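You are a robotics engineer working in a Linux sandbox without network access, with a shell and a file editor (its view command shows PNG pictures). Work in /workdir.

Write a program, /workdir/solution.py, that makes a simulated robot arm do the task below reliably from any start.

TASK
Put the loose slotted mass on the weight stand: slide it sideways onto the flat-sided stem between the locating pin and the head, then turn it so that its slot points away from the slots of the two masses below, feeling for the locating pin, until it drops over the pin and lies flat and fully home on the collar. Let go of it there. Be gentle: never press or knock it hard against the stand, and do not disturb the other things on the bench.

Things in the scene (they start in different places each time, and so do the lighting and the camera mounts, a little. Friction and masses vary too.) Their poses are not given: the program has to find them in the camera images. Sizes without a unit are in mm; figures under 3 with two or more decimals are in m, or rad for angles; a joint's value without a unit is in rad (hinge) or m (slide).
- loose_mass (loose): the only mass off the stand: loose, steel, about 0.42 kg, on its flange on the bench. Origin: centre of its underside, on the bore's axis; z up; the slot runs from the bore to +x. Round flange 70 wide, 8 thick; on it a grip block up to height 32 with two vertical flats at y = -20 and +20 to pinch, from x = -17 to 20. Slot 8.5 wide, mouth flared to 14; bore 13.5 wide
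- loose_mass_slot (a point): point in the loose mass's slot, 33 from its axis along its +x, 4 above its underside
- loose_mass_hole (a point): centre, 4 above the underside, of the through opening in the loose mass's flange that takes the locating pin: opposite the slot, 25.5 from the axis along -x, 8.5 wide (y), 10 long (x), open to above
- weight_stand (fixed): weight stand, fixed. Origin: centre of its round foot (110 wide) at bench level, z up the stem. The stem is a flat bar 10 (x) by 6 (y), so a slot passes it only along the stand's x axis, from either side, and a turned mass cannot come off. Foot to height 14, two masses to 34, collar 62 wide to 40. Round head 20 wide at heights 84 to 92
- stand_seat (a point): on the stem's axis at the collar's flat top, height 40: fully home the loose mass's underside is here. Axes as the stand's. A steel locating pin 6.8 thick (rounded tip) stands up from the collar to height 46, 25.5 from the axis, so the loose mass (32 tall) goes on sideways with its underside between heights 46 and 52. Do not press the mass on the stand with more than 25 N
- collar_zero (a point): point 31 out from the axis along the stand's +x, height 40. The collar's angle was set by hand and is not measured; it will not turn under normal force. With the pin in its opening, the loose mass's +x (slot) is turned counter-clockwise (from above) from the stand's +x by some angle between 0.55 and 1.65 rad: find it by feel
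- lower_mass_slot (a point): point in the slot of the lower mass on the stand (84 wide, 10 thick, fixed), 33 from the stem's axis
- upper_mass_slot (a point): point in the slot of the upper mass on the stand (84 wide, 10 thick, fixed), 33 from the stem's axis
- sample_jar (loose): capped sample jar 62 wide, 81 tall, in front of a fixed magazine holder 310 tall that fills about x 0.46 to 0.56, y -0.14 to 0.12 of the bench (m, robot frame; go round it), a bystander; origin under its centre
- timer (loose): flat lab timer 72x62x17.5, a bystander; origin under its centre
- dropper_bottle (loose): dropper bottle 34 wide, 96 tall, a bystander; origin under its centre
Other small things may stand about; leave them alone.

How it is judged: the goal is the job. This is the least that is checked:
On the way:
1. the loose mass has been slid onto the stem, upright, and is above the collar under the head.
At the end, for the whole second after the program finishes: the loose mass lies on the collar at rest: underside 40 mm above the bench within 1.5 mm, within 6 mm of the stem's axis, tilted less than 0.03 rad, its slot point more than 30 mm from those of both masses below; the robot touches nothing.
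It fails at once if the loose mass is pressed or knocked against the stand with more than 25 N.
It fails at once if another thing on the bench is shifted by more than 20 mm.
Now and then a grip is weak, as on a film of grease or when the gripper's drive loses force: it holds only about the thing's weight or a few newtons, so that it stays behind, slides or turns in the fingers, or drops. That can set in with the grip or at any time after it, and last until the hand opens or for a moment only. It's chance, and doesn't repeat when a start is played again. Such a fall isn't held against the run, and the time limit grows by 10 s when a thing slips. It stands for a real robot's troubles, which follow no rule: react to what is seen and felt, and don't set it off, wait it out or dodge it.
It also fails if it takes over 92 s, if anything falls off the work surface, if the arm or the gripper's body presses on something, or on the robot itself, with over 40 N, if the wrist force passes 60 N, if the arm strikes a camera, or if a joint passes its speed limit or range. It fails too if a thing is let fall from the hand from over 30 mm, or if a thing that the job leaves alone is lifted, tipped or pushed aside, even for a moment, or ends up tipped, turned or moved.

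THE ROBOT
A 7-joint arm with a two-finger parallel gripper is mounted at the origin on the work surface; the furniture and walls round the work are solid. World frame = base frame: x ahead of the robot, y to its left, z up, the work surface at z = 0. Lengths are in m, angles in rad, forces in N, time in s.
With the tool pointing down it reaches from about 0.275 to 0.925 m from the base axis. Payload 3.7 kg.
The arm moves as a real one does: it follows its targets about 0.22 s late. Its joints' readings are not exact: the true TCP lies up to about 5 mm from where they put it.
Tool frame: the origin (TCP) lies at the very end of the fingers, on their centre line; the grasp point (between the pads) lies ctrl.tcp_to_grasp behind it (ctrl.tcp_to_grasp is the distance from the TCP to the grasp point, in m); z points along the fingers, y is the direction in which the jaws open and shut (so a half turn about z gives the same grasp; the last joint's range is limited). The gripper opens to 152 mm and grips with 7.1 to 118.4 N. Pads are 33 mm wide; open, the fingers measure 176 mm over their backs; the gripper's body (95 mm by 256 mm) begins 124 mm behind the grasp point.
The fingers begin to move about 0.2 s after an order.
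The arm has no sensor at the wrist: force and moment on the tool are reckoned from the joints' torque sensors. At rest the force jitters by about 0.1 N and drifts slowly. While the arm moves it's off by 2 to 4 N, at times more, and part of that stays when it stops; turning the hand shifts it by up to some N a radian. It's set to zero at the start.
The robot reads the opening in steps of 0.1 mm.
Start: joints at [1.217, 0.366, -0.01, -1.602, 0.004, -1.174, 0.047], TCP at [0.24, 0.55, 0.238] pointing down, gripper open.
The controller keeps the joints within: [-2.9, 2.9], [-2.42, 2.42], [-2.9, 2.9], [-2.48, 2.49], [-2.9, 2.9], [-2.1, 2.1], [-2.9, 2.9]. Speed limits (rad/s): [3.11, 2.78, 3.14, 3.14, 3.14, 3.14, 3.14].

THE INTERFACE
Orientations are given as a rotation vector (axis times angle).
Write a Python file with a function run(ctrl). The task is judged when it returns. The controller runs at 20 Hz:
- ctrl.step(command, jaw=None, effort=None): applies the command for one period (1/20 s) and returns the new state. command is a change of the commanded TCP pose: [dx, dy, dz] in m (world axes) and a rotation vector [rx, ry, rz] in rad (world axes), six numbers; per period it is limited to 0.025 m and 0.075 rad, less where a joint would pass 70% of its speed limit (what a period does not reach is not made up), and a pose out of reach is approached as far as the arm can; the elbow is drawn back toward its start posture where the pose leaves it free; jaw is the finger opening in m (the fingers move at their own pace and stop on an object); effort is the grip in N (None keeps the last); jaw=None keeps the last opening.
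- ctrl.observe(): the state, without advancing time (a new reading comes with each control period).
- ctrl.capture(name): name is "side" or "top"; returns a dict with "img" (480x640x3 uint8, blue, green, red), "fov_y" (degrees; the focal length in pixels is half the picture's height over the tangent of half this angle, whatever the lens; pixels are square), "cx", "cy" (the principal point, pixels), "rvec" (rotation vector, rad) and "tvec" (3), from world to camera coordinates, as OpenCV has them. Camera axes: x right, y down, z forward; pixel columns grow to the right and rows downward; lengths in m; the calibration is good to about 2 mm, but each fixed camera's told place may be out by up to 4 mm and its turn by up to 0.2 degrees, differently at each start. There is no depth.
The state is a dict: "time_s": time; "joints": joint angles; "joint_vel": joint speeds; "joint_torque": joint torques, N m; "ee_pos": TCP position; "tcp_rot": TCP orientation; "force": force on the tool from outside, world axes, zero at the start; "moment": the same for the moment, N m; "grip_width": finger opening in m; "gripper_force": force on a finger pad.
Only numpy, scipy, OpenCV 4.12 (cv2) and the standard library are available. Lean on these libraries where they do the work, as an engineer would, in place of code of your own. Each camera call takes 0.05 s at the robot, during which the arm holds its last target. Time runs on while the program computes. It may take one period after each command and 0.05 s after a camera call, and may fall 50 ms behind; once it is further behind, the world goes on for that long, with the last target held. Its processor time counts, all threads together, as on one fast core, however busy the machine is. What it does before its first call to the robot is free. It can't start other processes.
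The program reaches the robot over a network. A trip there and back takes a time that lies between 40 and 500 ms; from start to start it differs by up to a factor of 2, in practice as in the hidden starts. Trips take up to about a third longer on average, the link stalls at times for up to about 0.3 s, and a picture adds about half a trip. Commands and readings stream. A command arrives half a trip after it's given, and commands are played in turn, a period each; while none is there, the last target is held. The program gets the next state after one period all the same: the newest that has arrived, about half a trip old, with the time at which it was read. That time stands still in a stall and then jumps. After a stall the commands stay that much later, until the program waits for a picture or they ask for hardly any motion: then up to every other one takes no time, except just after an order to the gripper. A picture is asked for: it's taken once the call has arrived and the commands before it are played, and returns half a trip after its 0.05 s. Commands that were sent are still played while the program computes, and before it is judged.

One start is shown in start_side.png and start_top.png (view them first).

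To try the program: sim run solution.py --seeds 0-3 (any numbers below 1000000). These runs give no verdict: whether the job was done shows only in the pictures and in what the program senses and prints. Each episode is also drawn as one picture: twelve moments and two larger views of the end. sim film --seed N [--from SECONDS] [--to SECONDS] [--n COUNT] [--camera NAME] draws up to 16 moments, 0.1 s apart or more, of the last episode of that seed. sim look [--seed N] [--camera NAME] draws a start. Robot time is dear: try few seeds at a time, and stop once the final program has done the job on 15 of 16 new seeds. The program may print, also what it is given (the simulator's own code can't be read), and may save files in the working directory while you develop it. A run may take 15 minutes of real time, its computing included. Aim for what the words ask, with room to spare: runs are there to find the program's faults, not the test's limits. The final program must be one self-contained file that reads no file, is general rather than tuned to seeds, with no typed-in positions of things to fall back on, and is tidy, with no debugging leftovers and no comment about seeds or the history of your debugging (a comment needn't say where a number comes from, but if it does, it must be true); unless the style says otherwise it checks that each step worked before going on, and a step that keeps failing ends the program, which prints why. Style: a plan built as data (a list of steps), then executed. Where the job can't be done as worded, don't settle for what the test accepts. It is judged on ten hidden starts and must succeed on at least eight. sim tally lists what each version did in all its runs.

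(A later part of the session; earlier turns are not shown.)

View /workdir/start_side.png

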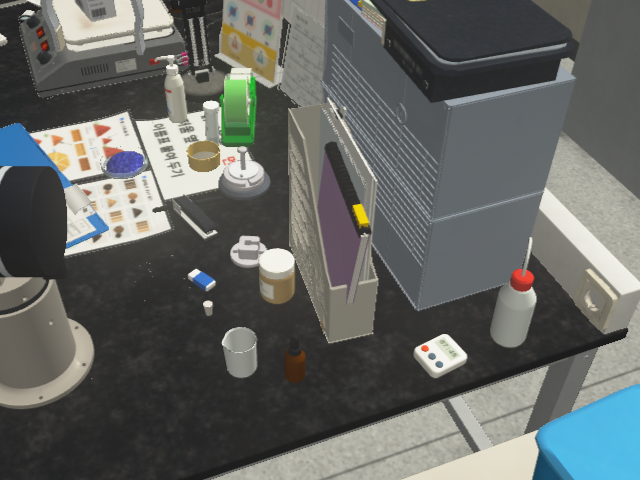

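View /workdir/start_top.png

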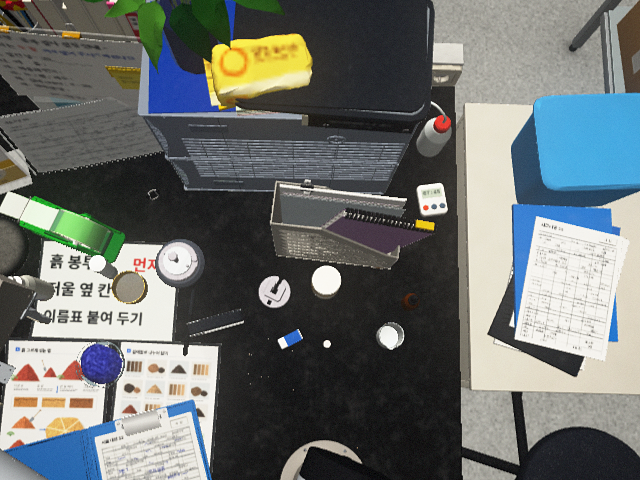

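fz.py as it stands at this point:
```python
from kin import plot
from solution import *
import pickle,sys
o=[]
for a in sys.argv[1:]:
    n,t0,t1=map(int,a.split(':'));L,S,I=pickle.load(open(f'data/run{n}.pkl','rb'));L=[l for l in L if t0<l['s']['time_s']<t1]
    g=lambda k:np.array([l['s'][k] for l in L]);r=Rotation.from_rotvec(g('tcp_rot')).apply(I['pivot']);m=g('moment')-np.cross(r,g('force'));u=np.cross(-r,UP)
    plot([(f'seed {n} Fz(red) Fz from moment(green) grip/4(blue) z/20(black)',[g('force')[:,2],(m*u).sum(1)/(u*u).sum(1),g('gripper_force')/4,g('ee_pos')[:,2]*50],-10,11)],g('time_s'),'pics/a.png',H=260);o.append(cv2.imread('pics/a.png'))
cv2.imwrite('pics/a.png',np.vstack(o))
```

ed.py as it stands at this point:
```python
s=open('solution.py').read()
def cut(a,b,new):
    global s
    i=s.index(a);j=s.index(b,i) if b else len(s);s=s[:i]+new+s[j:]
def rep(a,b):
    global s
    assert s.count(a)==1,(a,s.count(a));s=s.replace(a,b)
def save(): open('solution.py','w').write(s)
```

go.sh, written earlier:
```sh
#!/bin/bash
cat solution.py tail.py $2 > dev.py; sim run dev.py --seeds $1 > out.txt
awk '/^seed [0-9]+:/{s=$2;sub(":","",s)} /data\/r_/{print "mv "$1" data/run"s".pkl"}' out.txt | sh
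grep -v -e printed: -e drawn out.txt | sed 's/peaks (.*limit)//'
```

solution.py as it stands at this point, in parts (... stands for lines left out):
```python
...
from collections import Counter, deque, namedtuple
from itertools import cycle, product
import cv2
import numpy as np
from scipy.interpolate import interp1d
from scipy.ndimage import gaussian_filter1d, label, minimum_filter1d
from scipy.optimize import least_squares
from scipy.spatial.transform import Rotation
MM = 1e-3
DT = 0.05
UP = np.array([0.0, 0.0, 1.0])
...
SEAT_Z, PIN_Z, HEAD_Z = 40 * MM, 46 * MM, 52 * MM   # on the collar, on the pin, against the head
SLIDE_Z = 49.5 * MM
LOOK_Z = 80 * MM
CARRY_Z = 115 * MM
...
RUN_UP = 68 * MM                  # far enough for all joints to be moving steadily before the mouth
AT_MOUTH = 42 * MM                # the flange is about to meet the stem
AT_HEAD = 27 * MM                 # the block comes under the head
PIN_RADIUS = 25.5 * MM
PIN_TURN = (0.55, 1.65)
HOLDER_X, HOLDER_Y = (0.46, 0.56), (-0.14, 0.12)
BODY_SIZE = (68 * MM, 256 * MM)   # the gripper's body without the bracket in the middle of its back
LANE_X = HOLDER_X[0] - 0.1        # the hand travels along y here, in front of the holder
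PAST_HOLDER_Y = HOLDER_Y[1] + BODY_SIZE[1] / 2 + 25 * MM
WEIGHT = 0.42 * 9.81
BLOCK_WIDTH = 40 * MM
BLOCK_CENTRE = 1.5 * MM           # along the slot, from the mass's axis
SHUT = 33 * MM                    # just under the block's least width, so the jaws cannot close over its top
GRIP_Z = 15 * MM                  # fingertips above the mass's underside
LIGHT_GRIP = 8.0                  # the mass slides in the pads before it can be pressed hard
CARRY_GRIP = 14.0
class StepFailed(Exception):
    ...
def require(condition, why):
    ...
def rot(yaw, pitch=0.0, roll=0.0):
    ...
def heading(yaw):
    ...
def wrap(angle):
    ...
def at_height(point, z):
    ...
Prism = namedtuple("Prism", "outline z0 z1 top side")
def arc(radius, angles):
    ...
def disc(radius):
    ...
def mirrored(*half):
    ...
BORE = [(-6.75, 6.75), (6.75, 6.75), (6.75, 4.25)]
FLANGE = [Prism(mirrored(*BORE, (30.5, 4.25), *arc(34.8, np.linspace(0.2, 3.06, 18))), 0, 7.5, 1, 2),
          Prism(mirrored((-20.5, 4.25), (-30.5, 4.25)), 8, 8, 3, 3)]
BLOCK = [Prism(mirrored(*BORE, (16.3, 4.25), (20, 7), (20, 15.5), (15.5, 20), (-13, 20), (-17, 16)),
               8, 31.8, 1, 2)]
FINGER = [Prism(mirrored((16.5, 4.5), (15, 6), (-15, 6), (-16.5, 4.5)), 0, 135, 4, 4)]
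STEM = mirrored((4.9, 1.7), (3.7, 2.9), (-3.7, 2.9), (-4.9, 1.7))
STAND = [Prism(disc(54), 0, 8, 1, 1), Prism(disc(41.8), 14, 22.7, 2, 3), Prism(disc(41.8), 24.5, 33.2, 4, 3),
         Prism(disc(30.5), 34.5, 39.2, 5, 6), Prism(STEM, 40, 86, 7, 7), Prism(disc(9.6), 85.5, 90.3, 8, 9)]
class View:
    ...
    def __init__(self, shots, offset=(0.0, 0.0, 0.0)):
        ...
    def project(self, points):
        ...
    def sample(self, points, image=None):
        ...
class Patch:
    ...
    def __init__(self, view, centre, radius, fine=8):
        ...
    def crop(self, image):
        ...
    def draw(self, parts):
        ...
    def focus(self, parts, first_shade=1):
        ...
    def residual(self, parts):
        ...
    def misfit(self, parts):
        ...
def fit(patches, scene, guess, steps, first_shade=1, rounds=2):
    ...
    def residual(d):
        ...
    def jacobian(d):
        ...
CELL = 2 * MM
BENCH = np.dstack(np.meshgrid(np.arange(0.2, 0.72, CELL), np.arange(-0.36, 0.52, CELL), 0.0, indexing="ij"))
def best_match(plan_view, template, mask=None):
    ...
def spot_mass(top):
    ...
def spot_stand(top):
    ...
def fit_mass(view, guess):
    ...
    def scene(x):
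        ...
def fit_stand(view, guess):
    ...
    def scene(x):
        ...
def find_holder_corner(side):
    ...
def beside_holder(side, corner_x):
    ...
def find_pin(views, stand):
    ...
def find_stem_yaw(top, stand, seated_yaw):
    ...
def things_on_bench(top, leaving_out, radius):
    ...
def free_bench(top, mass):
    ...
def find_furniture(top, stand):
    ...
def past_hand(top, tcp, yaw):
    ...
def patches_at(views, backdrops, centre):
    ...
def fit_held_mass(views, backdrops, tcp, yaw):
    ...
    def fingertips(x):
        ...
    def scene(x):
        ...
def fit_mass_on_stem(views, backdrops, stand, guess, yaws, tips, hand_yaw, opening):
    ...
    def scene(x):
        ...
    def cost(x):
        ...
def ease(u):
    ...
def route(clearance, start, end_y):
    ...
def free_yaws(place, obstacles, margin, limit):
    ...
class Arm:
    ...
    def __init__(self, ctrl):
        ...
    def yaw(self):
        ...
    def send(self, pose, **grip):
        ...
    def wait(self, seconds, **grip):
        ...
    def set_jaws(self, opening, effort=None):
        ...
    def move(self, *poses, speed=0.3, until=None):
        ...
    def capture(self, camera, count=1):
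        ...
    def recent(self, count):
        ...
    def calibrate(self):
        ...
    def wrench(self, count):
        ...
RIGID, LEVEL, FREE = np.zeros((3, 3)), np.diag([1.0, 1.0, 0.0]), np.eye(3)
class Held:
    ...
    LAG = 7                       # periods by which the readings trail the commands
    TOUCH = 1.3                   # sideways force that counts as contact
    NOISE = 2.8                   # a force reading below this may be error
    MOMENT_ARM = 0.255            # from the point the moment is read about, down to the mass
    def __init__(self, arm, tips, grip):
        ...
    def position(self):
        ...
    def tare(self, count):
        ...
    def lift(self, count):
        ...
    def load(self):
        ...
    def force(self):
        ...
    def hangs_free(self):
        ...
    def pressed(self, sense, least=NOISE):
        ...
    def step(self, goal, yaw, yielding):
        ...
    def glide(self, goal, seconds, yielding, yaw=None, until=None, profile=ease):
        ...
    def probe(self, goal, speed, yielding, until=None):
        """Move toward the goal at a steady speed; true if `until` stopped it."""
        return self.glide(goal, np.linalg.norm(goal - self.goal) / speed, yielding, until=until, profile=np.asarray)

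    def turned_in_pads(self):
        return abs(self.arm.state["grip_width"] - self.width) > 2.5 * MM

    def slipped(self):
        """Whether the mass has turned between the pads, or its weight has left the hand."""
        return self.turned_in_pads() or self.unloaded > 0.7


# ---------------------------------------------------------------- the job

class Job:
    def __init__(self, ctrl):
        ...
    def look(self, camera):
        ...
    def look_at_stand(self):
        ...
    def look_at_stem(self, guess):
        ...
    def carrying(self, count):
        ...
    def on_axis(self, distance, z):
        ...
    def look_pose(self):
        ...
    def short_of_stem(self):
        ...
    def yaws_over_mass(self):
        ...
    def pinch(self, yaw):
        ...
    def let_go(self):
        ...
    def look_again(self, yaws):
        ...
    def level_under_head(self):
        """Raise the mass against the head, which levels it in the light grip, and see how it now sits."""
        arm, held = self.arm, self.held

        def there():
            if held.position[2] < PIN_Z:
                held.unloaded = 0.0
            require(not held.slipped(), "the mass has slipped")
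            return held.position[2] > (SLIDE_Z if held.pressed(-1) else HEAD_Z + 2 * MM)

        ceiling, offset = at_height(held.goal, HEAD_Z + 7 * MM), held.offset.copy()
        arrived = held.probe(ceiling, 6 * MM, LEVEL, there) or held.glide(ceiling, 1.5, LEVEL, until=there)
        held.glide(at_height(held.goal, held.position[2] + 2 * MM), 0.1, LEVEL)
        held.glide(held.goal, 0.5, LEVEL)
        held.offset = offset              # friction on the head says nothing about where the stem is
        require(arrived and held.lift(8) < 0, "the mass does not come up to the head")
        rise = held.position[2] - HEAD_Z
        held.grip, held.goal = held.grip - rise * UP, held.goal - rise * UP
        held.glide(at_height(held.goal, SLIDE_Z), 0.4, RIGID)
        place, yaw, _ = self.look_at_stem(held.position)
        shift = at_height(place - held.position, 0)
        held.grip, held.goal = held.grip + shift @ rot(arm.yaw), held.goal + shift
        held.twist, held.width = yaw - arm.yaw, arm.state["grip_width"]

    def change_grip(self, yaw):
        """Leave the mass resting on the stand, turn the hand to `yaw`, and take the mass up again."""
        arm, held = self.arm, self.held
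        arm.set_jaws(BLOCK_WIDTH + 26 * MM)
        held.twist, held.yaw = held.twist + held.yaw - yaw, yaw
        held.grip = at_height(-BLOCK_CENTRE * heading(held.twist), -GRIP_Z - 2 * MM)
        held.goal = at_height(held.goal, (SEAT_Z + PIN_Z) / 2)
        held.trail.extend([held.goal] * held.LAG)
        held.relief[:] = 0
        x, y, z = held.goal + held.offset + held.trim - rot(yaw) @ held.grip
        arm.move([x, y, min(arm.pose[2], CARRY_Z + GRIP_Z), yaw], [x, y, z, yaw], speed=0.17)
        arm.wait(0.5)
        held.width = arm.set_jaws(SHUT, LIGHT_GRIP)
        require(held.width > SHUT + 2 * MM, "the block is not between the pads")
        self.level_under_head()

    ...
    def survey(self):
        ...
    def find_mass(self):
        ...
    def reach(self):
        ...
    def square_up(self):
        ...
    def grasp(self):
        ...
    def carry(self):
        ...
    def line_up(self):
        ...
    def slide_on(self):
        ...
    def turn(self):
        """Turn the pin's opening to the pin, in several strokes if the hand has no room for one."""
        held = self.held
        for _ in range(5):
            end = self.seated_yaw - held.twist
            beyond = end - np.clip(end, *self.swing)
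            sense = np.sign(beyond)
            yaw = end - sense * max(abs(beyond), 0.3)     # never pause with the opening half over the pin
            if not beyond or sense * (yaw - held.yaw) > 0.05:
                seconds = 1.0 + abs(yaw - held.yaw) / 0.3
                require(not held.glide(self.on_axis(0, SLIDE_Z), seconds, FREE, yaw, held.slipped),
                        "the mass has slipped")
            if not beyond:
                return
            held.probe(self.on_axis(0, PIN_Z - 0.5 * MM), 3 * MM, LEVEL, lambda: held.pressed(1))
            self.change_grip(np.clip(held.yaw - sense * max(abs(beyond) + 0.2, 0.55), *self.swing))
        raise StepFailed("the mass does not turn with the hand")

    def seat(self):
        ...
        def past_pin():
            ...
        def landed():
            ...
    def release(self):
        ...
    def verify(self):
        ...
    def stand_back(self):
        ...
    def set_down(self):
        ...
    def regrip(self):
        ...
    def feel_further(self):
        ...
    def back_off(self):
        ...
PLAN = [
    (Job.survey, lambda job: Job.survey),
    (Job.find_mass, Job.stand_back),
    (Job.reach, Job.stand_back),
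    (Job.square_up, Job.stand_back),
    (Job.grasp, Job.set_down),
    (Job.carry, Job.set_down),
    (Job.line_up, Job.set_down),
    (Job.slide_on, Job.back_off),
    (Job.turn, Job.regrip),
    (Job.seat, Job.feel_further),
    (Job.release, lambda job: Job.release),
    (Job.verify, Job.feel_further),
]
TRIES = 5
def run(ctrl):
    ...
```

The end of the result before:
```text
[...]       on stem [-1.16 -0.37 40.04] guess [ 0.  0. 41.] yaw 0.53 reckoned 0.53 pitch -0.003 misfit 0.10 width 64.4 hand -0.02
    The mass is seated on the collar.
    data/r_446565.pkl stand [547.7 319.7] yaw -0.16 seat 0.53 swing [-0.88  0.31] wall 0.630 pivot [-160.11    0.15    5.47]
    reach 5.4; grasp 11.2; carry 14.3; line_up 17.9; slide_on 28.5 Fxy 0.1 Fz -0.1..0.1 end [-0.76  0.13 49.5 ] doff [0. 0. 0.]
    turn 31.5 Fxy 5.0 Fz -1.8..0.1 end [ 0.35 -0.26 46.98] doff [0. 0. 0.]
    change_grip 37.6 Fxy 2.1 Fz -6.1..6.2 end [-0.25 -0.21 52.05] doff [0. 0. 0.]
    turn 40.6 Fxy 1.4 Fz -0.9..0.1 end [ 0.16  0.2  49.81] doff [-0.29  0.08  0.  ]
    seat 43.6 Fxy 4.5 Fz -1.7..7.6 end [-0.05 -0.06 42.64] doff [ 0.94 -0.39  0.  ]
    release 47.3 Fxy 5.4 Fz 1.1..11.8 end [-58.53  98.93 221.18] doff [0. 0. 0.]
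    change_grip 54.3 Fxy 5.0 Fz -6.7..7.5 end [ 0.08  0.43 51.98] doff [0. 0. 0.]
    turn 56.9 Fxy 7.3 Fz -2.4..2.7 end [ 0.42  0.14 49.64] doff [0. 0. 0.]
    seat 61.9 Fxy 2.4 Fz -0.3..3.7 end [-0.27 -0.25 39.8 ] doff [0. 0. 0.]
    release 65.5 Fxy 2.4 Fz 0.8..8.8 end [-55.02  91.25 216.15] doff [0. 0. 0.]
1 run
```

```bash
cd /workdir && awk 'length>120{print FILENAME": "FNR}' solution.py; python3 -m pyflakes solution.py 2>&1 | head -3; md5sum solution.py; ./go.sh 100-103
```

```text
458ded9895ff873f365b73b9535d2481  solution.py
seed 100: ran (77.68 s, 3.42 s of it while the program computed)
  : {'wrist_N': 21.95, 'joint_speed': 0.43}
    grasp failed at 13.3 s: the mass stayed behind
    grasp failed at 22.4 s: the mass stayed behind
      held: mass-tcp [ -1.38   0.33 -15.6 ] ahead -1.9 pitch 0.008 misfit 0.12
      on stem [ 0.87 -1.29 52.04] guess [-0.25 -0.01 51.74] yaw 0.37 reckoned 0.35 pitch -0.040 misfit 0.10 width 48.4 hand -0.48
      on stem [ 0.01 -0.53 40.08] guess [ 0.  0. 41.] yaw 0.97 reckoned 0.98 pitch -0.003 misfit 0.12 width 64.4 hand 0.13
    The mass is seated on the collar.
    data/r_320870.pkl stand [539.36 293.08] yaw -0.30 seat 0.98 swing [-0.73  0.35] wall 0.626 pivot [-19.74  38.66  62.14]
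    reach 6.9; grasp 13.3; set_down 14.4; grasp 22.4; set_down 23.6; grasp 31.4; carry 36.9; line_up 40.4; slide_on 50.6 Fxy 0.4 Fz -0.0..0.1 end [-0.43  0.   49.52] doff [0. 0. 0.]
    turn 55.4 Fxy 6.8 Fz -0.2..1.3 end [-0.44  1.21 46.88] doff [0. 0. 0.]
    change_grip 62.4 Fxy 3.3 Fz -6.7..5.5 end [-0.25 -0.01 51.74] doff [0. 0. 0.]
    turn 66.5 Fxy 0.6 Fz -0.1..0.0 end [-0.03 -0.   49.63] doff [0. 0. 0.]
    seat 71.6 Fxy 5.1 Fz -0.3..3.8 end [ 0.29  0.12 39.97] doff [ 0.81 -0.5   0.  ]
    release 75.3 Fxy 1.4 Fz 0.1..6.4 end [-59.56  99.03 219.41] doff [0. 0. 0.]
seed 101: ran (79.63 s, 3.76 s of it while the program computed)
  : {'wrist_N': 24.67, 'joint_speed': 0.38}
      held: mass-tcp [ -3.01   1.25 -13.73] ahead -4.5 pitch 0.011 misfit 0.16
      on stem [ 1.12  1.28 49.96] guess [ 0.56  1.03 52.49] yaw 0.27 reckoned 0.24 pitch -0.023 misfit 0.13 width 48.7 hand -0.46
    turn failed at 50.3 s: the mass has slipped
      on stem [ 1.4  -0.5  52.64] guess [ 3.26  0.23 53.21] yaw 1.22 reckoned 0.92 pitch 0.025 misfit 0.10 width 36.9 hand -0.35
    turn failed at 57.4 s: the mass has slipped
    turn failed at 61.6 s: the mass has slipped
      on stem [-1.12 -0.72 50.64] guess [-1.05 -0.25 51.24] yaw 1.22 reckoned 1.22 pitch 0.022 misfit 0.10 width 36.9 hand -0.35
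      on stem [ 0.59  1.9  39.78] guess [ 0.  0. 41.] yaw 1.23 reckoned 1.22 pitch -0.004 misfit 0.07 width 56.0 hand -0.35
    The mass is seated on the collar.
    data/r_679846.pkl stand [552.31 277.03] yaw 0.16 seat 1.22 swing [-0.45  0.25] wall 0.626 pivot [130.35 100.01 -69.21]
    reach 6.1; grasp 11.9; carry 16.7; line_up 20.6; slide_on 30.8 Fxy 1.1 Fz -0.1..0.5 end [-0.42 -0.03 49.5 ] doff [0. 0. 0.]
    turn 33.4 Fxy 7.4 Fz -0.1..5.2 end [ 0.41 -1.78 48.47] doff [0. 0. 0.]
    change_grip 39.9 Fxy 4.1 Fz -5.7..7.1 end [ 0.56  1.03 52.49] doff [0. 0. 0.]
    turn 45.4 Fxy 6.7 Fz -0.1..2.2 end [-0.1   0.94 46.62] doff [0. 0. 0.]
    change_grip 56.2 Fxy 8.5 Fz -8.7..19.0 end [ 3.26  0.23 53.21] doff [0.01 0.07 0.  ]
    turn 57.4 Fxy 6.5 Fz -8.1..5.7 end [ 4.06  1.16 53.26] doff [-0.08 -0.11  0.  ]
    change_grip 67.5 Fxy 8.8 Fz -9.1..10.0 end [-1.05 -0.25 51.24] doff [-0.32  0.62  0.  ]
    turn 69.2 Fxy 3.7 Fz 0.0..3.0 end [-1.03 -0.6  49.21] doff [0.72 0.36 0.  ]
    seat 73.7 Fxy 7.3 Fz -0.2..5.4 end [ 0.42  1.31 41.14] doff [-0.25  0.01  0.  ]
    release 77.2 Fxy 4.0 Fz 0.9..10.6 end [-59.    99.22 216.12] doff [0. 0. 0.]
seed 102: ran (47.97 s, 2.41 s of it while the program computed)
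  : {'wrist_N': 23.07, 'joint_speed': 0.42}
      held: mass-tcp [ -1.8    0.93 -14.89] ahead -5.7 pitch 0.012 misfit 0.13
      on stem [-0.04 -0.2  39.7 ] guess [ 0.  0. 41.] yaw 1.34 reckoned 1.35 pitch 0.004 misfit 0.11 width 56.1 hand 1.35
    The mass is seated on the collar.
    data/r_165428.pkl stand [468.51 292.9 ] yaw -0.10 seat 1.35 swing [-2.1  2.1] wall 0.630 pivot [ 22.33 -12.93  39.17]
    reach 6.7; grasp 12.9; carry 17.5; line_up 21.1; slide_on 31.0 Fxy 3.6 Fz -0.0..0.0 end [-0.74  0.03 49.51] doff [0.02 0.21 0.  ]
    turn 36.9 Fxy 2.5 Fz -0.3..0.2 end [-0.47 -1.55 49.81] doff [0. 0. 0.]
    seat 42.0 Fxy 6.3 Fz -0.0..3.6 end [ 0.02  0.07 40.16] doff [0.01 0.   0.  ]
    release 45.7 Fxy 2.0 Fz 0.0..9.5 end [-58.68  98.03 225.9 ] doff [0. 0. 0.]
seed 103: ran (43.14 s, 2.59 s of it while the program computed)
  : {'wrist_N': 20.52, 'joint_speed': 0.19}
      held: mass-tcp [  1.79  12.29 -17.11] ahead 0.9 pitch 0.011 misfit 0.13
      on stem [ 0.38  0.13 39.96] guess [ 0.  0. 41.] yaw 1.40 reckoned 1.41 pitch -0.000 misfit 0.11 width 56.0 hand 1.41
    The mass is seated on the collar.
    data/r_922532.pkl stand [482.56 276.19] yaw 0.32 seat 1.41 swing [-2.1  2.1] wall 0.580 pivot [ 51.05 152.83 187.26]
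    reach 5.3; grasp 11.2; carry 14.2; line_up 17.7; slide_on 27.8 Fxy 0.2 Fz -0.1..0.1 end [-0.56 -0.2  49.5 ] doff [0. 0. 0.]
    turn 32.5 Fxy 6.5 Fz -0.2..3.8 end [ 0.75 -1.79 49.68] doff [0. 0. 0.]
    seat 37.2 Fxy 5.2 Fz -1.2..5.2 end [ 0.21  0.13 40.4 ] doff [-0.18 -0.04  0.  ]
    release 41.0 Fxy 3.7 Fz 1.7..10.3 end [-59.28  98.77 223.49] doff [0. 0. 0.]
4 run
```

```bash
cd /workdir && python3 fz.py 100:7:33 101:43:70; sim film --seed 100 --from 10 --to 17 --n 12; python3 - <<'E'
import pickle,numpy as np
np.set_printoptions(suppress=True,precision=1,linewidth=200)
L,S,J=pickle.load(open('data/run100.pkl','rb'))
for l in L[::2]:
    t=l['s']['time_s']
    if 9<t<14.5 or 18.5<t<23: print('%.2f'%t,l['tag'],'w %.1f'%(l['s']['grip_width']*1e3),'%.1f'%l['s']['gripper_force'],'z %.1f'%(l['s']['ee_pos'][2]*1e3),l['s']['force'])
L,S,J=pickle.load(open('data/run101.pkl','rb'))
for l in L[::4]:
    t=l['s']['time_s']
    if 45<t<63: print('%.2f'%t,l['tag'],'w %.1f'%(l['s']['grip_width']*1e3),'%.1f'%l['s']['gripper_force'],(l['goal']-J['stand'])*1e3,(l['pos']-J['stand'])*1e3,l['f'],l['s']['force'],'yaw %.2f'%l['pose'][3])
E
```

View /workdir/pics/a.png

```text
picture: /workdir/pics/part_2_100.png
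9.07 grasp w 66.0 0.0 z 18.2 [-1.9  1.9  1.7]
9.17 grasp w 66.0 0.0 z 16.8 [-2.9  0.8  1.1]
9.28 grasp w 66.0 0.0 z 16.3 [-1.6  0.9  2.4]
9.37 grasp w 66.0 0.0 z 16.1 [-1.7  0.3  1.6]
9.47 grasp w 66.0 0.0 z 15.9 [-2.   0.4  0.7]
9.57 grasp w 65.2 0.0 z 15.7 [-2.   0.3  1. ]
9.68 grasp w 46.9 1.1 z 15.5 [-5.1  5.8  2.1]
9.78 grasp w 39.9 14.0 z 15.4 [-2.5  6.   9.9]
9.87 grasp w 39.9 14.0 z 15.4 [-5.2  8.  19.7]
9.97 grasp w 39.9 14.0 z 15.3 [-7.6  8.6 20.8]
10.07 grasp w 39.9 14.0 z 15.2 [-4.1  6.6 20.3]
10.18 grasp w 39.9 14.0 z 15.1 [-5.7  7.2 19. ]
10.28 grasp w 39.9 14.0 z 15.1 [-6.8  9.1 20.7]
10.37 grasp w 39.9 14.0 z 15.1 [-1.   9.9 12.2]
10.47 grasp w 39.9 14.0 z 16.4 [-3.  -1.  -3.2]
10.57 grasp w 39.9 14.0 z 19.4 [-3.2 -0.1 -1.8]
10.67 grasp w 39.9 14.0 z 22.0 [-2.2  0.8 -2.9]
10.77 grasp w 39.9 14.0 z 23.6 [-2.2  0.1 -3.7]
10.88 grasp w 39.8 14.0 z 24.4 [-3.1  2.2 -0.4]
10.97 grasp w 39.8 14.0 z 24.8 [-4.5  3.2 -0.2]
11.07 grasp w 39.8 14.0 z 25.3 [-2.8  2.2  0.8]
11.17 grasp w 39.8 14.0 z 25.5 [-3.1  3.5  0.1]
11.27 grasp w 39.8 14.0 z 25.6 [-2.9  2.5 -0.7]
11.37 grasp w 39.8 14.0 z 25.6 [-2.6  3.  -0.6]
11.47 grasp w 39.8 14.0 z 25.7 [-1.7  2.4 -0.6]
11.56 grasp w 39.8 14.0 z 25.8 [-1.7  2.8 -1.3]
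11.68 grasp w 39.8 14.0 z 26.5 [-2.8  2.3 -2.9]
11.78 grasp w 38.9 14.0 z 29.3 [-1.9  2.9  2.2]
11.86 grasp w 34.1 0.0 z 34.2 [-1.3  0.4  0.7]
11.97 grasp w 33.1 0.0 z 45.0 [-2.7  0.8  0.3]
12.07 grasp w 33.1 0.0 z 57.8 [-2.8 -0.3  1.3]
12.18 grasp w 33.0 0.0 z 70.8 [-2.1 -0.7  1.2]
12.27 grasp w 33.0 0.0 z 80.4 [-0.7  1.3  2.4]
12.36 grasp w 33.0 0.0 z 87.4 [-1.6  1.9  1.9]
12.47 grasp w 33.0 0.0 z 94.2 [-3.4  1.9  1.5]
12.57 grasp w 33.0 0.0 z 99.9 [-3.7  1.4  0.8]
12.67 grasp w 33.0 0.0 z 105.6 [-2.8  2.4 -1.1]
12.76 grasp w 33.0 0.0 z 110.5 [-3.8  0.4  0.6]
12.87 grasp w 33.0 0.0 z 116.0 [-3.8  3.   0.9]
12.96 grasp w 33.0 0.0 z 120.2 [-1.9  1.4 -0.2]
13.06 grasp w 33.0 0.0 z 124.2 [-4.   1.3  2.3]
13.17 grasp w 33.0 0.0 z 127.5 [-5.  1.  1.]
13.28 grasp w 33.0 0.0 z 129.8 [-5.   3.2  1.1]
13.38 set_down w 33.0 0.0 z 130.6 [-4.9  1.3 -0.2]
13.47 set_down w 33.0 0.0 z 131.0 [-4.6  1.5  1.3]
13.57 set_down w 33.0 0.0 z 131.3 [-5.1  2.6  0.5]
13.67 set_down w 40.7 0.0 z 131.4 [-2.6  4.2  1.7]
13.78 set_down w 54.1 0.0 z 131.5 [-2.3  2.3  1.3]
13.88 set_down w 55.7 0.0 z 131.7 [-1.   0.7  1.5]
13.97 set_down w 56.0 0.0 z 132.0 [-3.7  2.   1.1]
14.07 set_down w 56.0 0.0 z 132.2 [-3.8  2.5  1. ]
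14.09 set_down w 56.0 0.0 z 132.3 [-2.7  2.1  0.8]
14.26 set_down w 56.0 0.0 z 131.4 [-4.5  1.5  0.7]
14.36 set_down w 56.0 0.0 z 131.1 [-5.6  0.9  0.5]
18.52 grasp w 66.0 0.0 z 16.1 [-3.1  0.2  2.5]
18.62 grasp w 66.0 0.0 z 15.8 [-4.  -0.5  1.6]
18.72 grasp w 66.0 0.0 z 15.6 [-3.9  1.1  1.6]
18.82 grasp w 56.8 0.0 z 15.4 [-2.9  1.1  1.6]
18.92 grasp w 39.9 14.2 z 15.4 [-0.8 -0.8 -1.8]
19.00 grasp w 39.9 14.0 z 15.4 [-1.9  1.3 -1.8]
19.12 grasp w 39.9 14.0 z 15.4 [-1.9 -0.6  0.4]
19.21 grasp w 39.9 14.0 z 15.4 [-1.8 -0.9 -1.4]
19.32 grasp w 39.9 14.0 z 15.4 [-1.1 -0.3 -1. ]
19.41 grasp w 39.9 14.0 z 15.4 [-0.6  0.9 -1.6]
19.52 grasp w 39.9 14.0 z 15.5 [-0.6  0.1 -0.9]
19.61 grasp w 39.9 14.0 z 15.8 [-1.3  0.6 -0.9]
19.72 grasp w 39.9 14.0 z 18.6 [-3.2  2.4 -0.3]
19.81 grasp w 39.9 14.0 z 21.7 [-2.3  1.2 -0.5]
19.92 grasp w 39.9 14.0 z 24.1 [-2.7  1.7  1.5]
20.01 grasp w 39.8 14.0 z 24.9 [-2.7  1.7  0.2]
20.11 grasp w 39.8 14.0 z 25.3 [-4.4  1.8 -0.5]
20.21 grasp w 39.8 14.0 z 25.5 [-4.   2.2 -1.2]
20.32 grasp w 39.8 14.0 z 25.6 [-3.9  2.5 -1.8]
20.42 grasp w 39.8 14.0 z 25.7 [-4.1  2.6 -1.9]
20.50 grasp w 39.8 14.0 z 25.7 [-4.2  3.2 -1.6]
20.61 grasp w 39.8 14.0 z 25.8 [-4.3  3.4 -0.4]
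20.70 grasp w 39.8 14.0 z 25.8 [-4.2  3.1 -0.6]
20.81 grasp w 39.8 14.0 z 26.4 [-3.   0.9 -1.7]
20.90 grasp w 39.4 13.9 z 28.7 [-2.   0.4 -2.4]
21.01 grasp w 33.9 0.0 z 34.9 [-1.3  1.5 -0.5]
21.12 grasp w 33.1 0.0 z 45.1 [-1.8  1.8 -0.5]
21.21 grasp w 33.1 0.0 z 56.6 [-2.2  1.6  0.5]
21.30 grasp w 33.0 0.0 z 68.6 [-1.9  1.2  1.7]
21.40 grasp w 33.0 0.0 z 79.5 [-2.5  2.3  0.2]
21.52 grasp w 33.0 0.0 z 88.5 [-2.6  2.3  1. ]
21.62 grasp w 33.0 0.0 z 94.7 [-3.9  0.7  2.8]
21.72 grasp w 33.0 0.0 z 100.5 [-2.7  0.1  1.3]
21.82 grasp w 33.0 0.0 z 106.1 [-3.6  1.6  0.6]
21.92 grasp w 33.0 0.0 z 111.4 [-3.5  2.3  0.2]
22.01 grasp w 33.0 0.0 z 116.0 [-2.9  1.8  0.6]
22.12 grasp w 33.0 0.0 z 120.9 [-2.3  0.8  1.2]
22.22 grasp w 33.0 0.0 z 124.8 [-5.5  0.7  0.3]
22.31 grasp w 33.0 0.0 z 127.6 [-1.4  2.7  0.8]
22.41 grasp w 33.0 0.0 z 129.7 [-2.9  1.9  1.1]
22.52 set_down w 33.0 0.0 z 130.6 [-2.8  0.1  0.5]
22.60 set_down w 33.0 0.0 z 130.9 [-3.8  0.9  2.6]
22.71 set_down w 33.0 0.0 z 131.1 [-4.4  2.1  1.7]
22.81 set_down w 40.7 0.0 z 131.2 [-2.4  2.1  1.7]
22.91 set_down w 53.8 0.0 z 131.2 [-3.   3.3  2.4]
45.16 turn w 48.7 8.0 [ 0.  0. 46.] [-1.  -0.1 47.9] [-0.2  0.1  0.1] [ 2.3  0.3 -6.8] yaw 0.20
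45.35 turn w 48.7 8.0 [ 0.   0.  45.5] [-0.1  0.9 46.6] [-0.4 -0.   0.2] [ 3.3  1.2 -3.9] yaw 0.20
45.56 change_grip w 48.7 8.0 [ 0.   0.  45.5] [ 0.5  1.  46.1] [0.8 0.3 4.3] [ 4.8  1.2 -0.9] yaw 0.20
45.74 change_grip w 59.2 0.0 [ 0.   0.  45.5] [ 0.3  0.9 45.7] [0.1 0.3 5.2] [ 2.  -0.4 -0.2] yaw 0.20
45.95 change_grip w 65.9 0.0 [ 0.  0. 43.] [ 0.8 -1.6 49. ] [ 0.7 -0.1  5.9] [1.8 0.7 1.3] yaw 0.20
46.16 change_grip w 66.0 0.0 [ 0.  0. 43.] [ 1.4 -1.2 49.3] [ 0.5 -0.   5.4] [1.1 0.7 1. ] yaw 0.17
46.36 change_grip w 66.0 0.0 [ 0.  0. 43.] [ 1.4 -1.1 49.3] [-0.4  0.1  4.2] [ 1.3  1.  -0.8] yaw 0.08
46.56 change_grip w 66.0 0.0 [ 0.  0. 43.] [ 1.6 -0.8 49.2] [ 0.6 -0.2  6. ] [3.  1.2 2. ] yaw -0.05
46.76 change_grip w 66.0 0.0 [ 0.  0. 43.] [ 2.  -0.1 49.1] [ 0.4 -0.1  5.9] [ 2.9 -0.6 -0. ] yaw -0.19
46.96 change_grip w 66.0 0.0 [ 0.  0. 43.] [ 2.6  0.6 49.1] [ 0.1 -0.1  5.3] [ 4.   1.1 -0.5] yaw -0.30
47.15 change_grip w 66.0 0.0 [ 0.  0. 43.] [ 2.2  0.8 49. ] [-0.4 -0.   5. ] [ 4.9  0.2 -1.2] yaw -0.35
47.35 change_grip w 66.0 0.0 [ 0.  0. 43.] [ 1.4  0.5 47.4] [-0.7  0.3  4.5] [ 5.   0.6 -1.6] yaw -0.35
47.55 change_grip w 66.0 0.0 [ 0.  0. 43.] [ 0.3  0.1 44.7] [-0.8  0.4  4. ] [ 4.3 -0.1 -1.3] yaw -0.35
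47.76 change_grip w 66.0 0.0 [ 0.  0. 43.] [ 1.5  1.4 44.4] [-0.2 -0.5  5.4] [ 5.1 -0.8  0.4] yaw -0.35
47.96 change_grip w 66.0 0.0 [ 0.  0. 43.] [ 0.6  3.9 43.2] [0.3 0.1 5.7] [4.1 0.1 0.6] yaw -0.35
48.16 change_grip w 66.0 0.0 [ 0.  0. 43.] [-0.3  0.8 41.6] [ 0.1 -0.5  5.6] [ 3.8 -0.1  0.2] yaw -0.35
48.36 change_grip w 52.0 0.0 [ 0.  0. 43.] [-0.5 -0.4 40.7] [ 0.1 -0.5  5.7] [ 5.7 -1.1  0.3] yaw -0.35
48.55 change_grip w 44.0 7.9 [ 0.   0.  43.3] [ 0.  -0.  40.8] [-0.2  0.5  6.6] [4.3 0.6 0.2] yaw -0.35
48.76 change_grip w 44.0 7.8 [ 0.   0.  44.5] [-0.5 -0.4 41.7] [-0.3  0.2  0.2] [ 4.4 -1.1 -4.7] yaw -0.35
48.96 change_grip w 44.0 7.8 [ 0.   0.  45.7] [ 0.4 -0.1 43.3] [-0.  -0.1 -0. ] [ 6.3 -1.3 -3.3] yaw -0.35
49.16 change_grip w 44.0 7.8 [ 0.   0.  46.9] [ 1.1  0.5 44.8] [-0.2  0.1  0.1] [ 5.9 -1.8 -4.8] yaw -0.35
49.36 change_grip w 44.0 7.8 [ 0.   0.  48.1] [ 0.2  0.  46.1] [-0.2 -0.   0.1] [ 4.6 -1.3 -4.8] yaw -0.35
49.54 change_grip w 44.0 7.8 [ 0.   0.  49.3] [-0.2 -0.2 47.2] [-0.4  0.1  0.1] [ 5.4 -1.3 -5.7] yaw -0.35
49.76 change_grip w 44.0 7.8 [ 0.   0.  50.5] [-0.4 -0.3 48.6] [-0.1 -0.   0. ] [ 5.8 -1.8 -4. ] yaw -0.35
49.96 change_grip w 43.2 7.9 [ 0.   0.  51.7] [-0.7 -0.4 49.7] [-0.4 -0.   0.1] [ 5.7 -0.5 -6.5] yaw -0.35
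50.16 change_grip w 41.9 7.9 [ 0.   0.  52.9] [-1.1 -0.4 50.7] [-0.8 -0.   0.2] [ 4.3 -0.7 -6.7] yaw -0.35
50.36 change_grip w 38.7 7.9 [ 0.   0.  53.5] [-1.5 -0.1 51.9] [-1.1  1.4  0.9] [ 3.1  1.5 -5.1] yaw -0.35
50.56 change_grip w 37.1 8.0 [ 0.   0.  53.5] [-1.8  0.2 52.6] [-1.9  3.4 -3.3] [ 2.1  3.4 -8.6] yaw -0.35
50.76 change_grip w 64.0 0.0 [ 0.   0.  53.5] [ 0.6 -1.3 54.1] [ 0.2 -0.4  6. ] [ 5.3 -2.1  0.3] yaw -0.35
50.95 change_grip w 65.9 0.0 [ 0.  0. 43.] [ 0.5 -0.2 54.1] [ 0.4 -0.6  6.4] [ 4.5 -1.5  1.3] yaw -0.35
51.16 change_grip w 66.0 0.0 [ 0.  0. 43.] [ 0.5  0.2 54. ] [ 0.3 -0.4  6. ] [ 4.2 -1.5  0.8] yaw -0.35
51.35 change_grip w 66.0 0.0 [ 0.  0. 43.] [ 0.6  0.4 53.9] [-0.2 -0.5  5.8] [ 3.3 -1.2  1. ] yaw -0.35
51.56 change_grip w 66.0 0.0 [ 0.  0. 43.] [ 4.6  2.7 51.5] [ 0.4 -0.1  6.1] [ 4.3 -1.2  0.4] yaw -0.35
51.74 change_grip w 66.0 0.0 [ 0.  0. 43.] [ 1.5  0.9 45.7] [ 0.3 -0.7  5.9] [ 4.4 -0.9  0.4] yaw -0.35
51.96 change_grip w 66.0 0.0 [ 0.  0. 43.] [ 0.6  0.3 43.9] [-0.  -0.2  5.2] [3.2 0.3 0.5] yaw -0.35
52.15 change_grip w 66.0 0.0 [ 0.  0. 43.] [ 0.4  0.2 43.6] [ 0.1 -0.4  5.5] [ 3.4 -0.3  0.8] yaw -0.35
52.34 change_grip w 55.3 0.0 [ 0.  0. 43.] [ 0.2  0.1 43.4] [ 0.2 -0.3  5.4] [ 3.1 -1.   0.9] yaw -0.35
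52.56 change_grip w 36.9 8.0 [ 0.  0. 43.] [ 0.2 -0.5 43.3] [-3.6 -0.5 12.6] [0.9 0.3 7.9] yaw -0.35
52.76 change_grip w 36.9 8.0 [ 0.   0.  44.2] [ 0.5 -0.2 43.2] [-4.3 -3.5 15.9] [ 0.3 -3.1 11.6] yaw -0.35
52.96 change_grip w 36.9 8.0 [ 0.   0.  45.4] [ 0.7 -0.2 43.2] [-5.2 -3.  17.3] [ 0.  -2.5 12.6] yaw -0.35
53.14 change_grip w 36.9 8.0 [ 0.   0.  46.6] [ 0.7 -0.2 43. ] [ 0.8  0.5 18.4] [ 5.  -0.2 13. ] yaw -0.35
53.35 change_grip w 36.9 8.0 [ 0.   0.  47.8] [ 0.2 -0.4 43. ] [ 2.7  1.5 18.9] [ 7.6  0.7 13.5] yaw -0.35
53.55 change_grip w 36.9 8.0 [ 0.  0. 49.] [-0.1 -0.5 42.9] [ 1.5  0.8 18.3] [ 5.7  0.  13.3] yaw -0.35
53.75 change_grip w 36.9 8.0 [ 0.   0.  50.2] [-0.1 -0.6 42.9] [ 0.6  0.3 18.5] [ 4.8 -0.4 13.5] yaw -0.35
53.96 change_grip w 36.9 8.0 [ 0.   0.  51.4] [-0.3 -0.6 42.8] [ 3.9  1.8 18.5] [ 7.6  1.3 13.6] yaw -0.35
54.15 change_grip w 36.9 8.0 [ 0.   0.  52.6] [-0.4 -0.7 42.8] [ 6.4  3.  18.2] [ 9.8  2.1 13.1] yaw -0.35
54.36 change_grip w 36.9 8.0 [ 0.   0.  53.8] [-1.7 -1.3 43. ] [5.2 2.  5.3] [ 9.   1.3 -0. ] yaw -0.35
54.56 change_grip w 36.9 8.0 [ 0.  0. 55.] [-1.9 -1.3 43.4] [ 7.2  1.  -1.5] [ 9.   0.4 -8.1] yaw -0.35
54.75 change_grip w 36.9 8.0 [ 0.   0.  56.2] [-1.9 -1.3 44.1] [ 5.7  0.3 -1.4] [ 8.8 -0.2 -8.7] yaw -0.35
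54.96 change_grip w 36.9 8.0 [ 0.   0.  57.4] [-1.  -1.4 49.4] [-0.3  0.1  0.1] [ 3.1 -1.2 -5.4] yaw -0.35
55.15 change_grip w 36.9 8.0 [ 0.   0.  57.3] [ 1.2 -0.2 54.9] [-4.8  0.2 -2.4] [-0.4 -1.  -7.7] yaw -0.35
55.36 change_grip w 36.9 8.0 [ 0.   0.  56.2] [ 1.8 -0.1 57. ] [-3.7 -3.7 -7.7] [  0.7  -5.  -13.3] yaw -0.35
55.56 change_grip w 36.9 8.0 [ 0.   0.  56.2] [ 2.2 -0.2 57.7] [-4.5 -3.5 -8.4] [ -0.1  -5.8 -14.4] yaw -0.35
55.76 change_grip w 36.9 8.0 [ 0.   0.  56.2] [ 2.5 -0.1 58.6] [-4.1 -4.4 -8.2] [  0.9  -5.6 -13.5] yaw -0.35
55.96 change_grip w 36.9 7.9 [ 0.   0.  49.6] [ 3.1  0.1 52.7] [-3.7 -5.3 -7.4] [  1.8  -7.1 -13. ] yaw -0.35
56.15 change_grip w 36.9 7.9 [ 0.   0.  49.5] [ 3.3  0.2 53.2] [-3.8 -5.2 -8.1] [  0.9  -6.2 -13.6] yaw -0.35
57.12 turn w 36.9 7.9 [-1.8 -0.7 49.5] [ 1.5 -0.4 53.2] [-3.8 -5.3 -8. ] [  1.6  -6.5 -13.7] yaw -0.35
57.32 turn w 34.9 0.0 [-1.7 -0.7 49.5] [ 3.3  0.7 53.5] [-0.2 -0.4  5.7] [ 5.9 -2.4 -1.9] yaw -0.35
57.51 change_grip w 33.1 0.0 [-1.6 -0.6 49.5] [ 0.8 -0.7 51. ] [-0.3 -0.3  5.2] [ 3.7 -0.4 -0.9] yaw -0.35
57.73 change_grip w 39.3 0.0 [-1.6 -0.6 49.5] [-1.2 -1.9 49.7] [-0.1 -0.1  5.6] [ 4.7 -1.4  0.1] yaw -0.35
57.92 change_grip w 65.2 0.0 [-1.6 -0.6 49.5] [-1.7 -2.2 49.4] [-0.  -0.3  5.6] [ 4.3 -1.9 -0. ] yaw -0.35
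58.12 change_grip w 66.0 0.0 [-1.6 -0.6 43. ] [ 0.4 -1.7 56.1] [ 0.1 -0.3  5.8] [ 5.  -1.6  0.2] yaw -0.35
58.33 change_grip w 66.0 0.0 [-1.6 -0.6 43. ] [ 0.3 -1.8 55.8] [ 0.2 -0.3  6. ] [ 4.7 -2.   0.1] yaw -0.35
58.52 change_grip w 66.0 0.0 [-1.6 -0.6 43. ] [ 0.6 -1.  54.2] [ 0.1 -0.5  5.7] [ 3.2 -0.6  1.5] yaw -0.35
58.73 change_grip w 66.0 0.0 [-1.6 -0.6 43. ] [ 0.2 -1.1 48.1] [ 0.  -0.2  5.8] [ 6.4 -2.5 -0. ] yaw -0.35
58.92 change_grip w 66.0 0.0 [-1.6 -0.6 43. ] [-0.6 -1.6 44.2] [-0.3 -0.1  4.7] [ 4.6  0.4 -0.5] yaw -0.35
59.12 change_grip w 66.0 0.0 [-1.6 -0.6 43. ] [-0.8 -1.3 43.7] [-0.1 -0.3  5.3] [ 5.7 -1.3 -0.4] yaw -0.35
59.32 change_grip w 66.0 0.0 [-1.6 -0.6 43. ] [-1.3 -0.4 43.6] [-0.7  0.2  4.6] [ 5.6 -0.1 -0.8] yaw -0.35
59.52 change_grip w 52.0 0.0 [-1.6 -0.6 43. ] [-1.4 -0.3 43.5] [-0.7  0.1  4.4] [ 5.4 -0.1 -1. ] yaw -0.35
59.73 change_grip w 36.9 8.0 [-1.6 -0.6 43. ] [-0.9  0.1 43.5] [-0.9  3.6  5.2] [ 5.9  3.2 -0.4] yaw -0.35
59.92 change_grip w 36.9 8.0 [-1.6 -0.6 44.2] [-0.8 -0.5 43.5] [-0.4  3.2  5.2] [ 6.2  2.8 -0.4] yaw -0.35
60.12 change_grip w 36.9 8.0 [-1.6 -0.6 45.4] [-0.8 -0.8 43.5] [0.4 1.7 4.6] [ 7.7 -0.3 -1.2] yaw -0.35
60.33 change_grip w 36.9 8.0 [-1.6 -0.6 46.6] [-1.9 -0.3 43.5] [ 1.4 -0.5  4.5] [ 8.5 -2.9 -2.5] yaw -0.35
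60.52 change_grip w 36.9 8.0 [-1.6 -0.6 47.8] [-3.4 -0.6 43.5] [2.2 2.4 4.8] [ 9.   0.8 -1.4] yaw -0.35
60.72 change_grip w 36.9 8.0 [-1.6 -0.6 49. ] [-4.2 -0.9 43.6] [3.2 4.9 5.5] [ 8.9  4.  -0.8] yaw -0.35
60.92 change_grip w 36.9 8.0 [-1.6 -0.6 50.2] [-4.5 -1.1 44.5] [1.2 4.1 1.4] [ 4.6  0.8 -2.5] yaw -0.35
61.12 change_grip w 36.9 8.0 [-1.6 -0.6 51.4] [-3.4 -1.  48. ] [-0.4 -1.7  3.9] [ 3.4 -4.2 -1.5] yaw -0.35
61.33 change_grip w 36.8 8.0 [-1.6 -0.6 52.6] [-1.3  0.5 50.7] [-1.  -1.6  3.4] [ 4.1 -4.1 -2.4] yaw -0.35
61.52 change_grip w 36.3 8.0 [-1.6 -0.6 53.8] [-1.   0.8 52.4] [-1.  -1.9  2.9] [ 4.6 -2.2 -2.1] yaw -0.35
61.73 change_grip w 33.2 2.9 [-1.6 -0.6 54.4] [-1.1  0.6 54.3] [-1.1 -3.8  7.8] [ 4.1 -3.6  1.7] yaw -0.35
61.92 change_grip w 33.0 0.0 [-1.6 -0.6 54.4] [-0.9  0.8 54.9] [ 0.1 -0.4  6. ] [ 5.3 -1.5  0.6] yaw -0.35
62.12 change_grip w 62.4 0.0 [-1.6 -0.6 54.4] [-0.9  0.9 55. ] [-0.  -0.3  5.7] [ 5.1 -1.5  0.1] yaw -0.35
62.32 change_grip w 65.9 0.0 [-1.6 -0.6 43. ] [-1.3  0.6 55.1] [-0.1 -0.3  5.7] [ 4.2 -2.2  0.3] yaw -0.35
62.52 change_grip w 66.0 0.0 [-1.6 -0.6 43. ] [-1.3  0.6 55.1] [-0.1 -0.1  5.3] [ 4.6 -1.6 -0.2] yaw -0.35
62.73 change_grip w 66.0 0.0 [-1.6 -0.6 43. ] [-0.9  1.7 55. ] [-0.5  0.1  4.8] [ 3.9 -1.6 -1.1] yaw -0.35
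62.92 change_grip w 66.0 0.0 [-1.6 -0.6 43. ] [ 0.6  2.4 50.6] [-0.3 -0.1  5.2] [ 4.2 -0.4 -1.5] yaw -0.35
```

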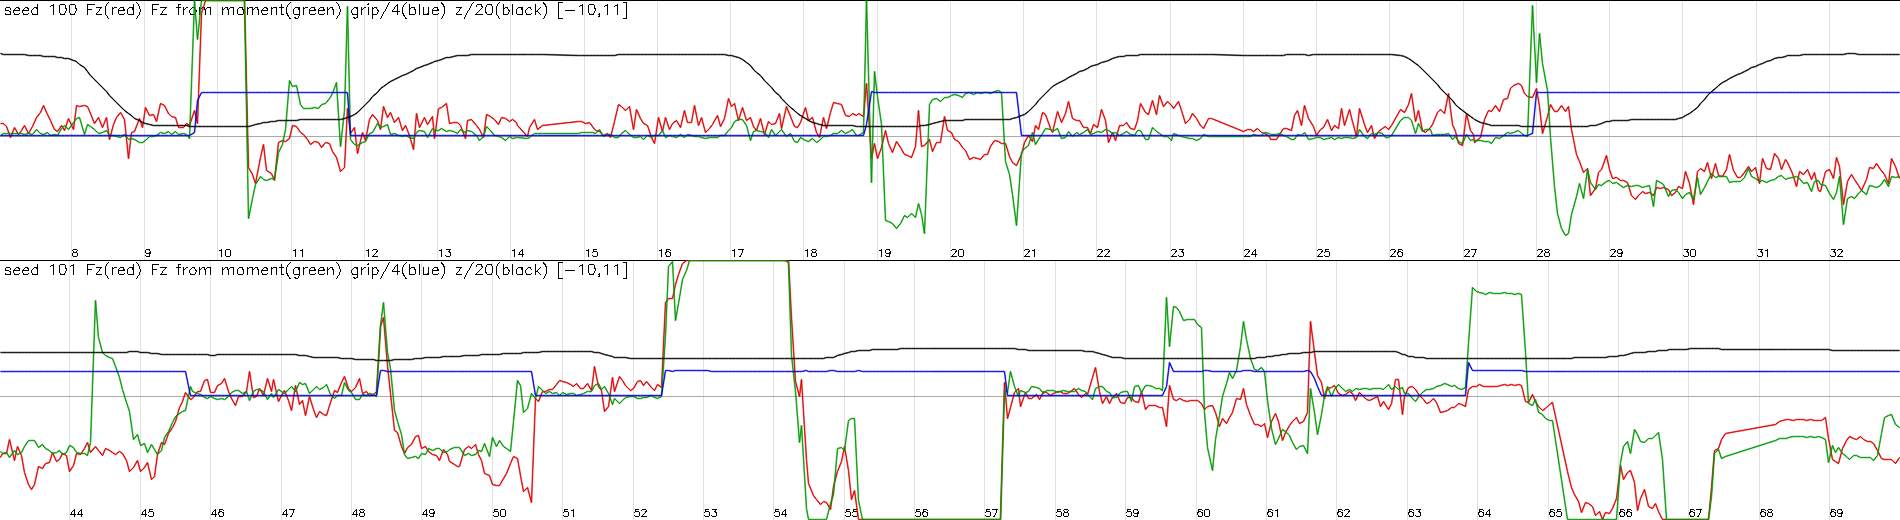

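```bash
cd /workdir && cp solution.py v6.py && python3 - <<'E'
from ed import *
rep('''            require(not held.slipped(), "the mass has slipped")
            return held.position[2] > (SLIDE_Z''','''            require(not held.sunk() and arm.state["gripper_force"] > 1, "the mass has slipped")
            return held.position[2] > (SLIDE_Z''')
rep('''        arrived = held.probe(ceiling, 6 * MM, LEVEL, there) or held.glide(ceiling, 1.5, LEVEL, until=there)
''','''        arrived = (held.probe(ceiling - 4 * MM * UP, 6 * MM, LEVEL, there)
                   or held.probe(ceiling, 2.5 * MM, LEVEL, there) or held.glide(ceiling, 1.0, LEVEL, until=there))
''')
rep('''    def slipped(self):
        """Whether the mass has turned between the pads, or its weight has left the hand."""
        return self.turned_in_pads() or self.unloaded > 0.7
''','''    def sunk(self):
        """Whether the mass's weight has left the hand."""
        return self.unloaded > 0.7

    def slipped(self):
        return self.turned_in_pads() or self.sunk()
''')
rep('''    def change_grip(self, yaw):
        """Leave the mass resting on the stand, turn the hand to `yaw`, and take the mass up again."""
        arm, held = self.arm, self.held
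''','''    def change_grip(self, yaw, lowest=SEAT_Z - 2 * MM):
        """Lower the mass until the stand bears it, turn the open hand to `yaw`, and take the mass up again."""
        arm, held = self.arm, self.held
        if arm.state["gripper_force"] > 1 and not held.sunk():
            held.probe(at_height(held.goal, lowest), 3 * MM, LEVEL, lambda: held.pressed(1))
''')
rep('''            held.probe(self.on_axis(0, PIN_Z - 0.5 * MM), 3 * MM, LEVEL, lambda: held.pressed(1))
            self.change_grip(np.clip(held.yaw - sense * max(abs(beyond) + 0.2, 0.55), *self.swing))
''','''            self.change_grip(np.clip(held.yaw - sense * max(abs(beyond) + 0.2, 0.55), *self.swing), PIN_Z - 0.5 * MM)
''')
save()
E
awk 'length>120{print FILENAME": "FNR}' solution.py; ./go.sh 101
```

```text
seed 101: ran (63.42 s, 3.36 s of it while the program computed)
  : {'wrist_N': 24.86, 'joint_speed': 0.38}
      held: mass-tcp [ -3.12   1.19 -13.62] ahead -4.6 pitch 0.011 misfit 0.15
      on stem [-0.02  0.67 50.74] guess [ 0.39  0.79 52.53] yaw 0.26 reckoned 0.24 pitch -0.013 misfit 0.12 width 48.7 hand -0.46
      on stem [ 1.17 -1.7  52.67] guess [ 0.39  0.14 52.76] yaw 1.22 reckoned 0.92 pitch 0.032 misfit 0.09 width 37.0 hand -0.34
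      on stem [-0.95  0.36 39.84] guess [ 0.  0. 41.] yaw 1.23 reckoned 1.22 pitch -0.007 misfit 0.09 width 56.0 hand -0.34
    The mass is seated on the collar.
    data/r_679846.pkl stand [552.31 277.03] yaw 0.16 seat 1.22 swing [-0.45  0.25] wall 0.626 pivot [130.64  99.77 -68.9 ]
    reach 6.1; grasp 11.9; carry 16.7; line_up 20.6; slide_on 30.6 Fxy 1.0 Fz -0.1..0.5 end [-0.95 -0.12 49.5 ] doff [0. 0. 0.]
    turn 32.1 Fxy 6.7 Fz -0.0..2.7 end [ 1.23  0.8  48.76] doff [0. 0. 0.]
    change_grip 39.9 Fxy 7.2 Fz -5.4..6.9 end [ 0.39  0.79 52.53] doff [0. 0. 0.]
    turn 44.0 Fxy 0.8 Fz -0.2..0.2 end [ 0.02 -0.02 49.64] doff [0. 0. 0.]
    change_grip 51.6 Fxy 9.5 Fz -7.7..13.5 end [ 0.39  0.14 52.76] doff [0. 0. 0.]
    turn 54.3 Fxy 10.8 Fz -6.8..0.8 end [-0.99 -1.93 51.13] doff [-0.13 -0.07  0.  ]
    seat 57.6 Fxy 7.9 Fz -0.6..7.2 end [-1.52 -0.87 41.15] doff [0. 0. 0.]
    release 61.2 Fxy 7.9 Fz 3.5..13.0 end [-58.6   99.16 218.79] doff [0. 0. 0.]
1 run
```

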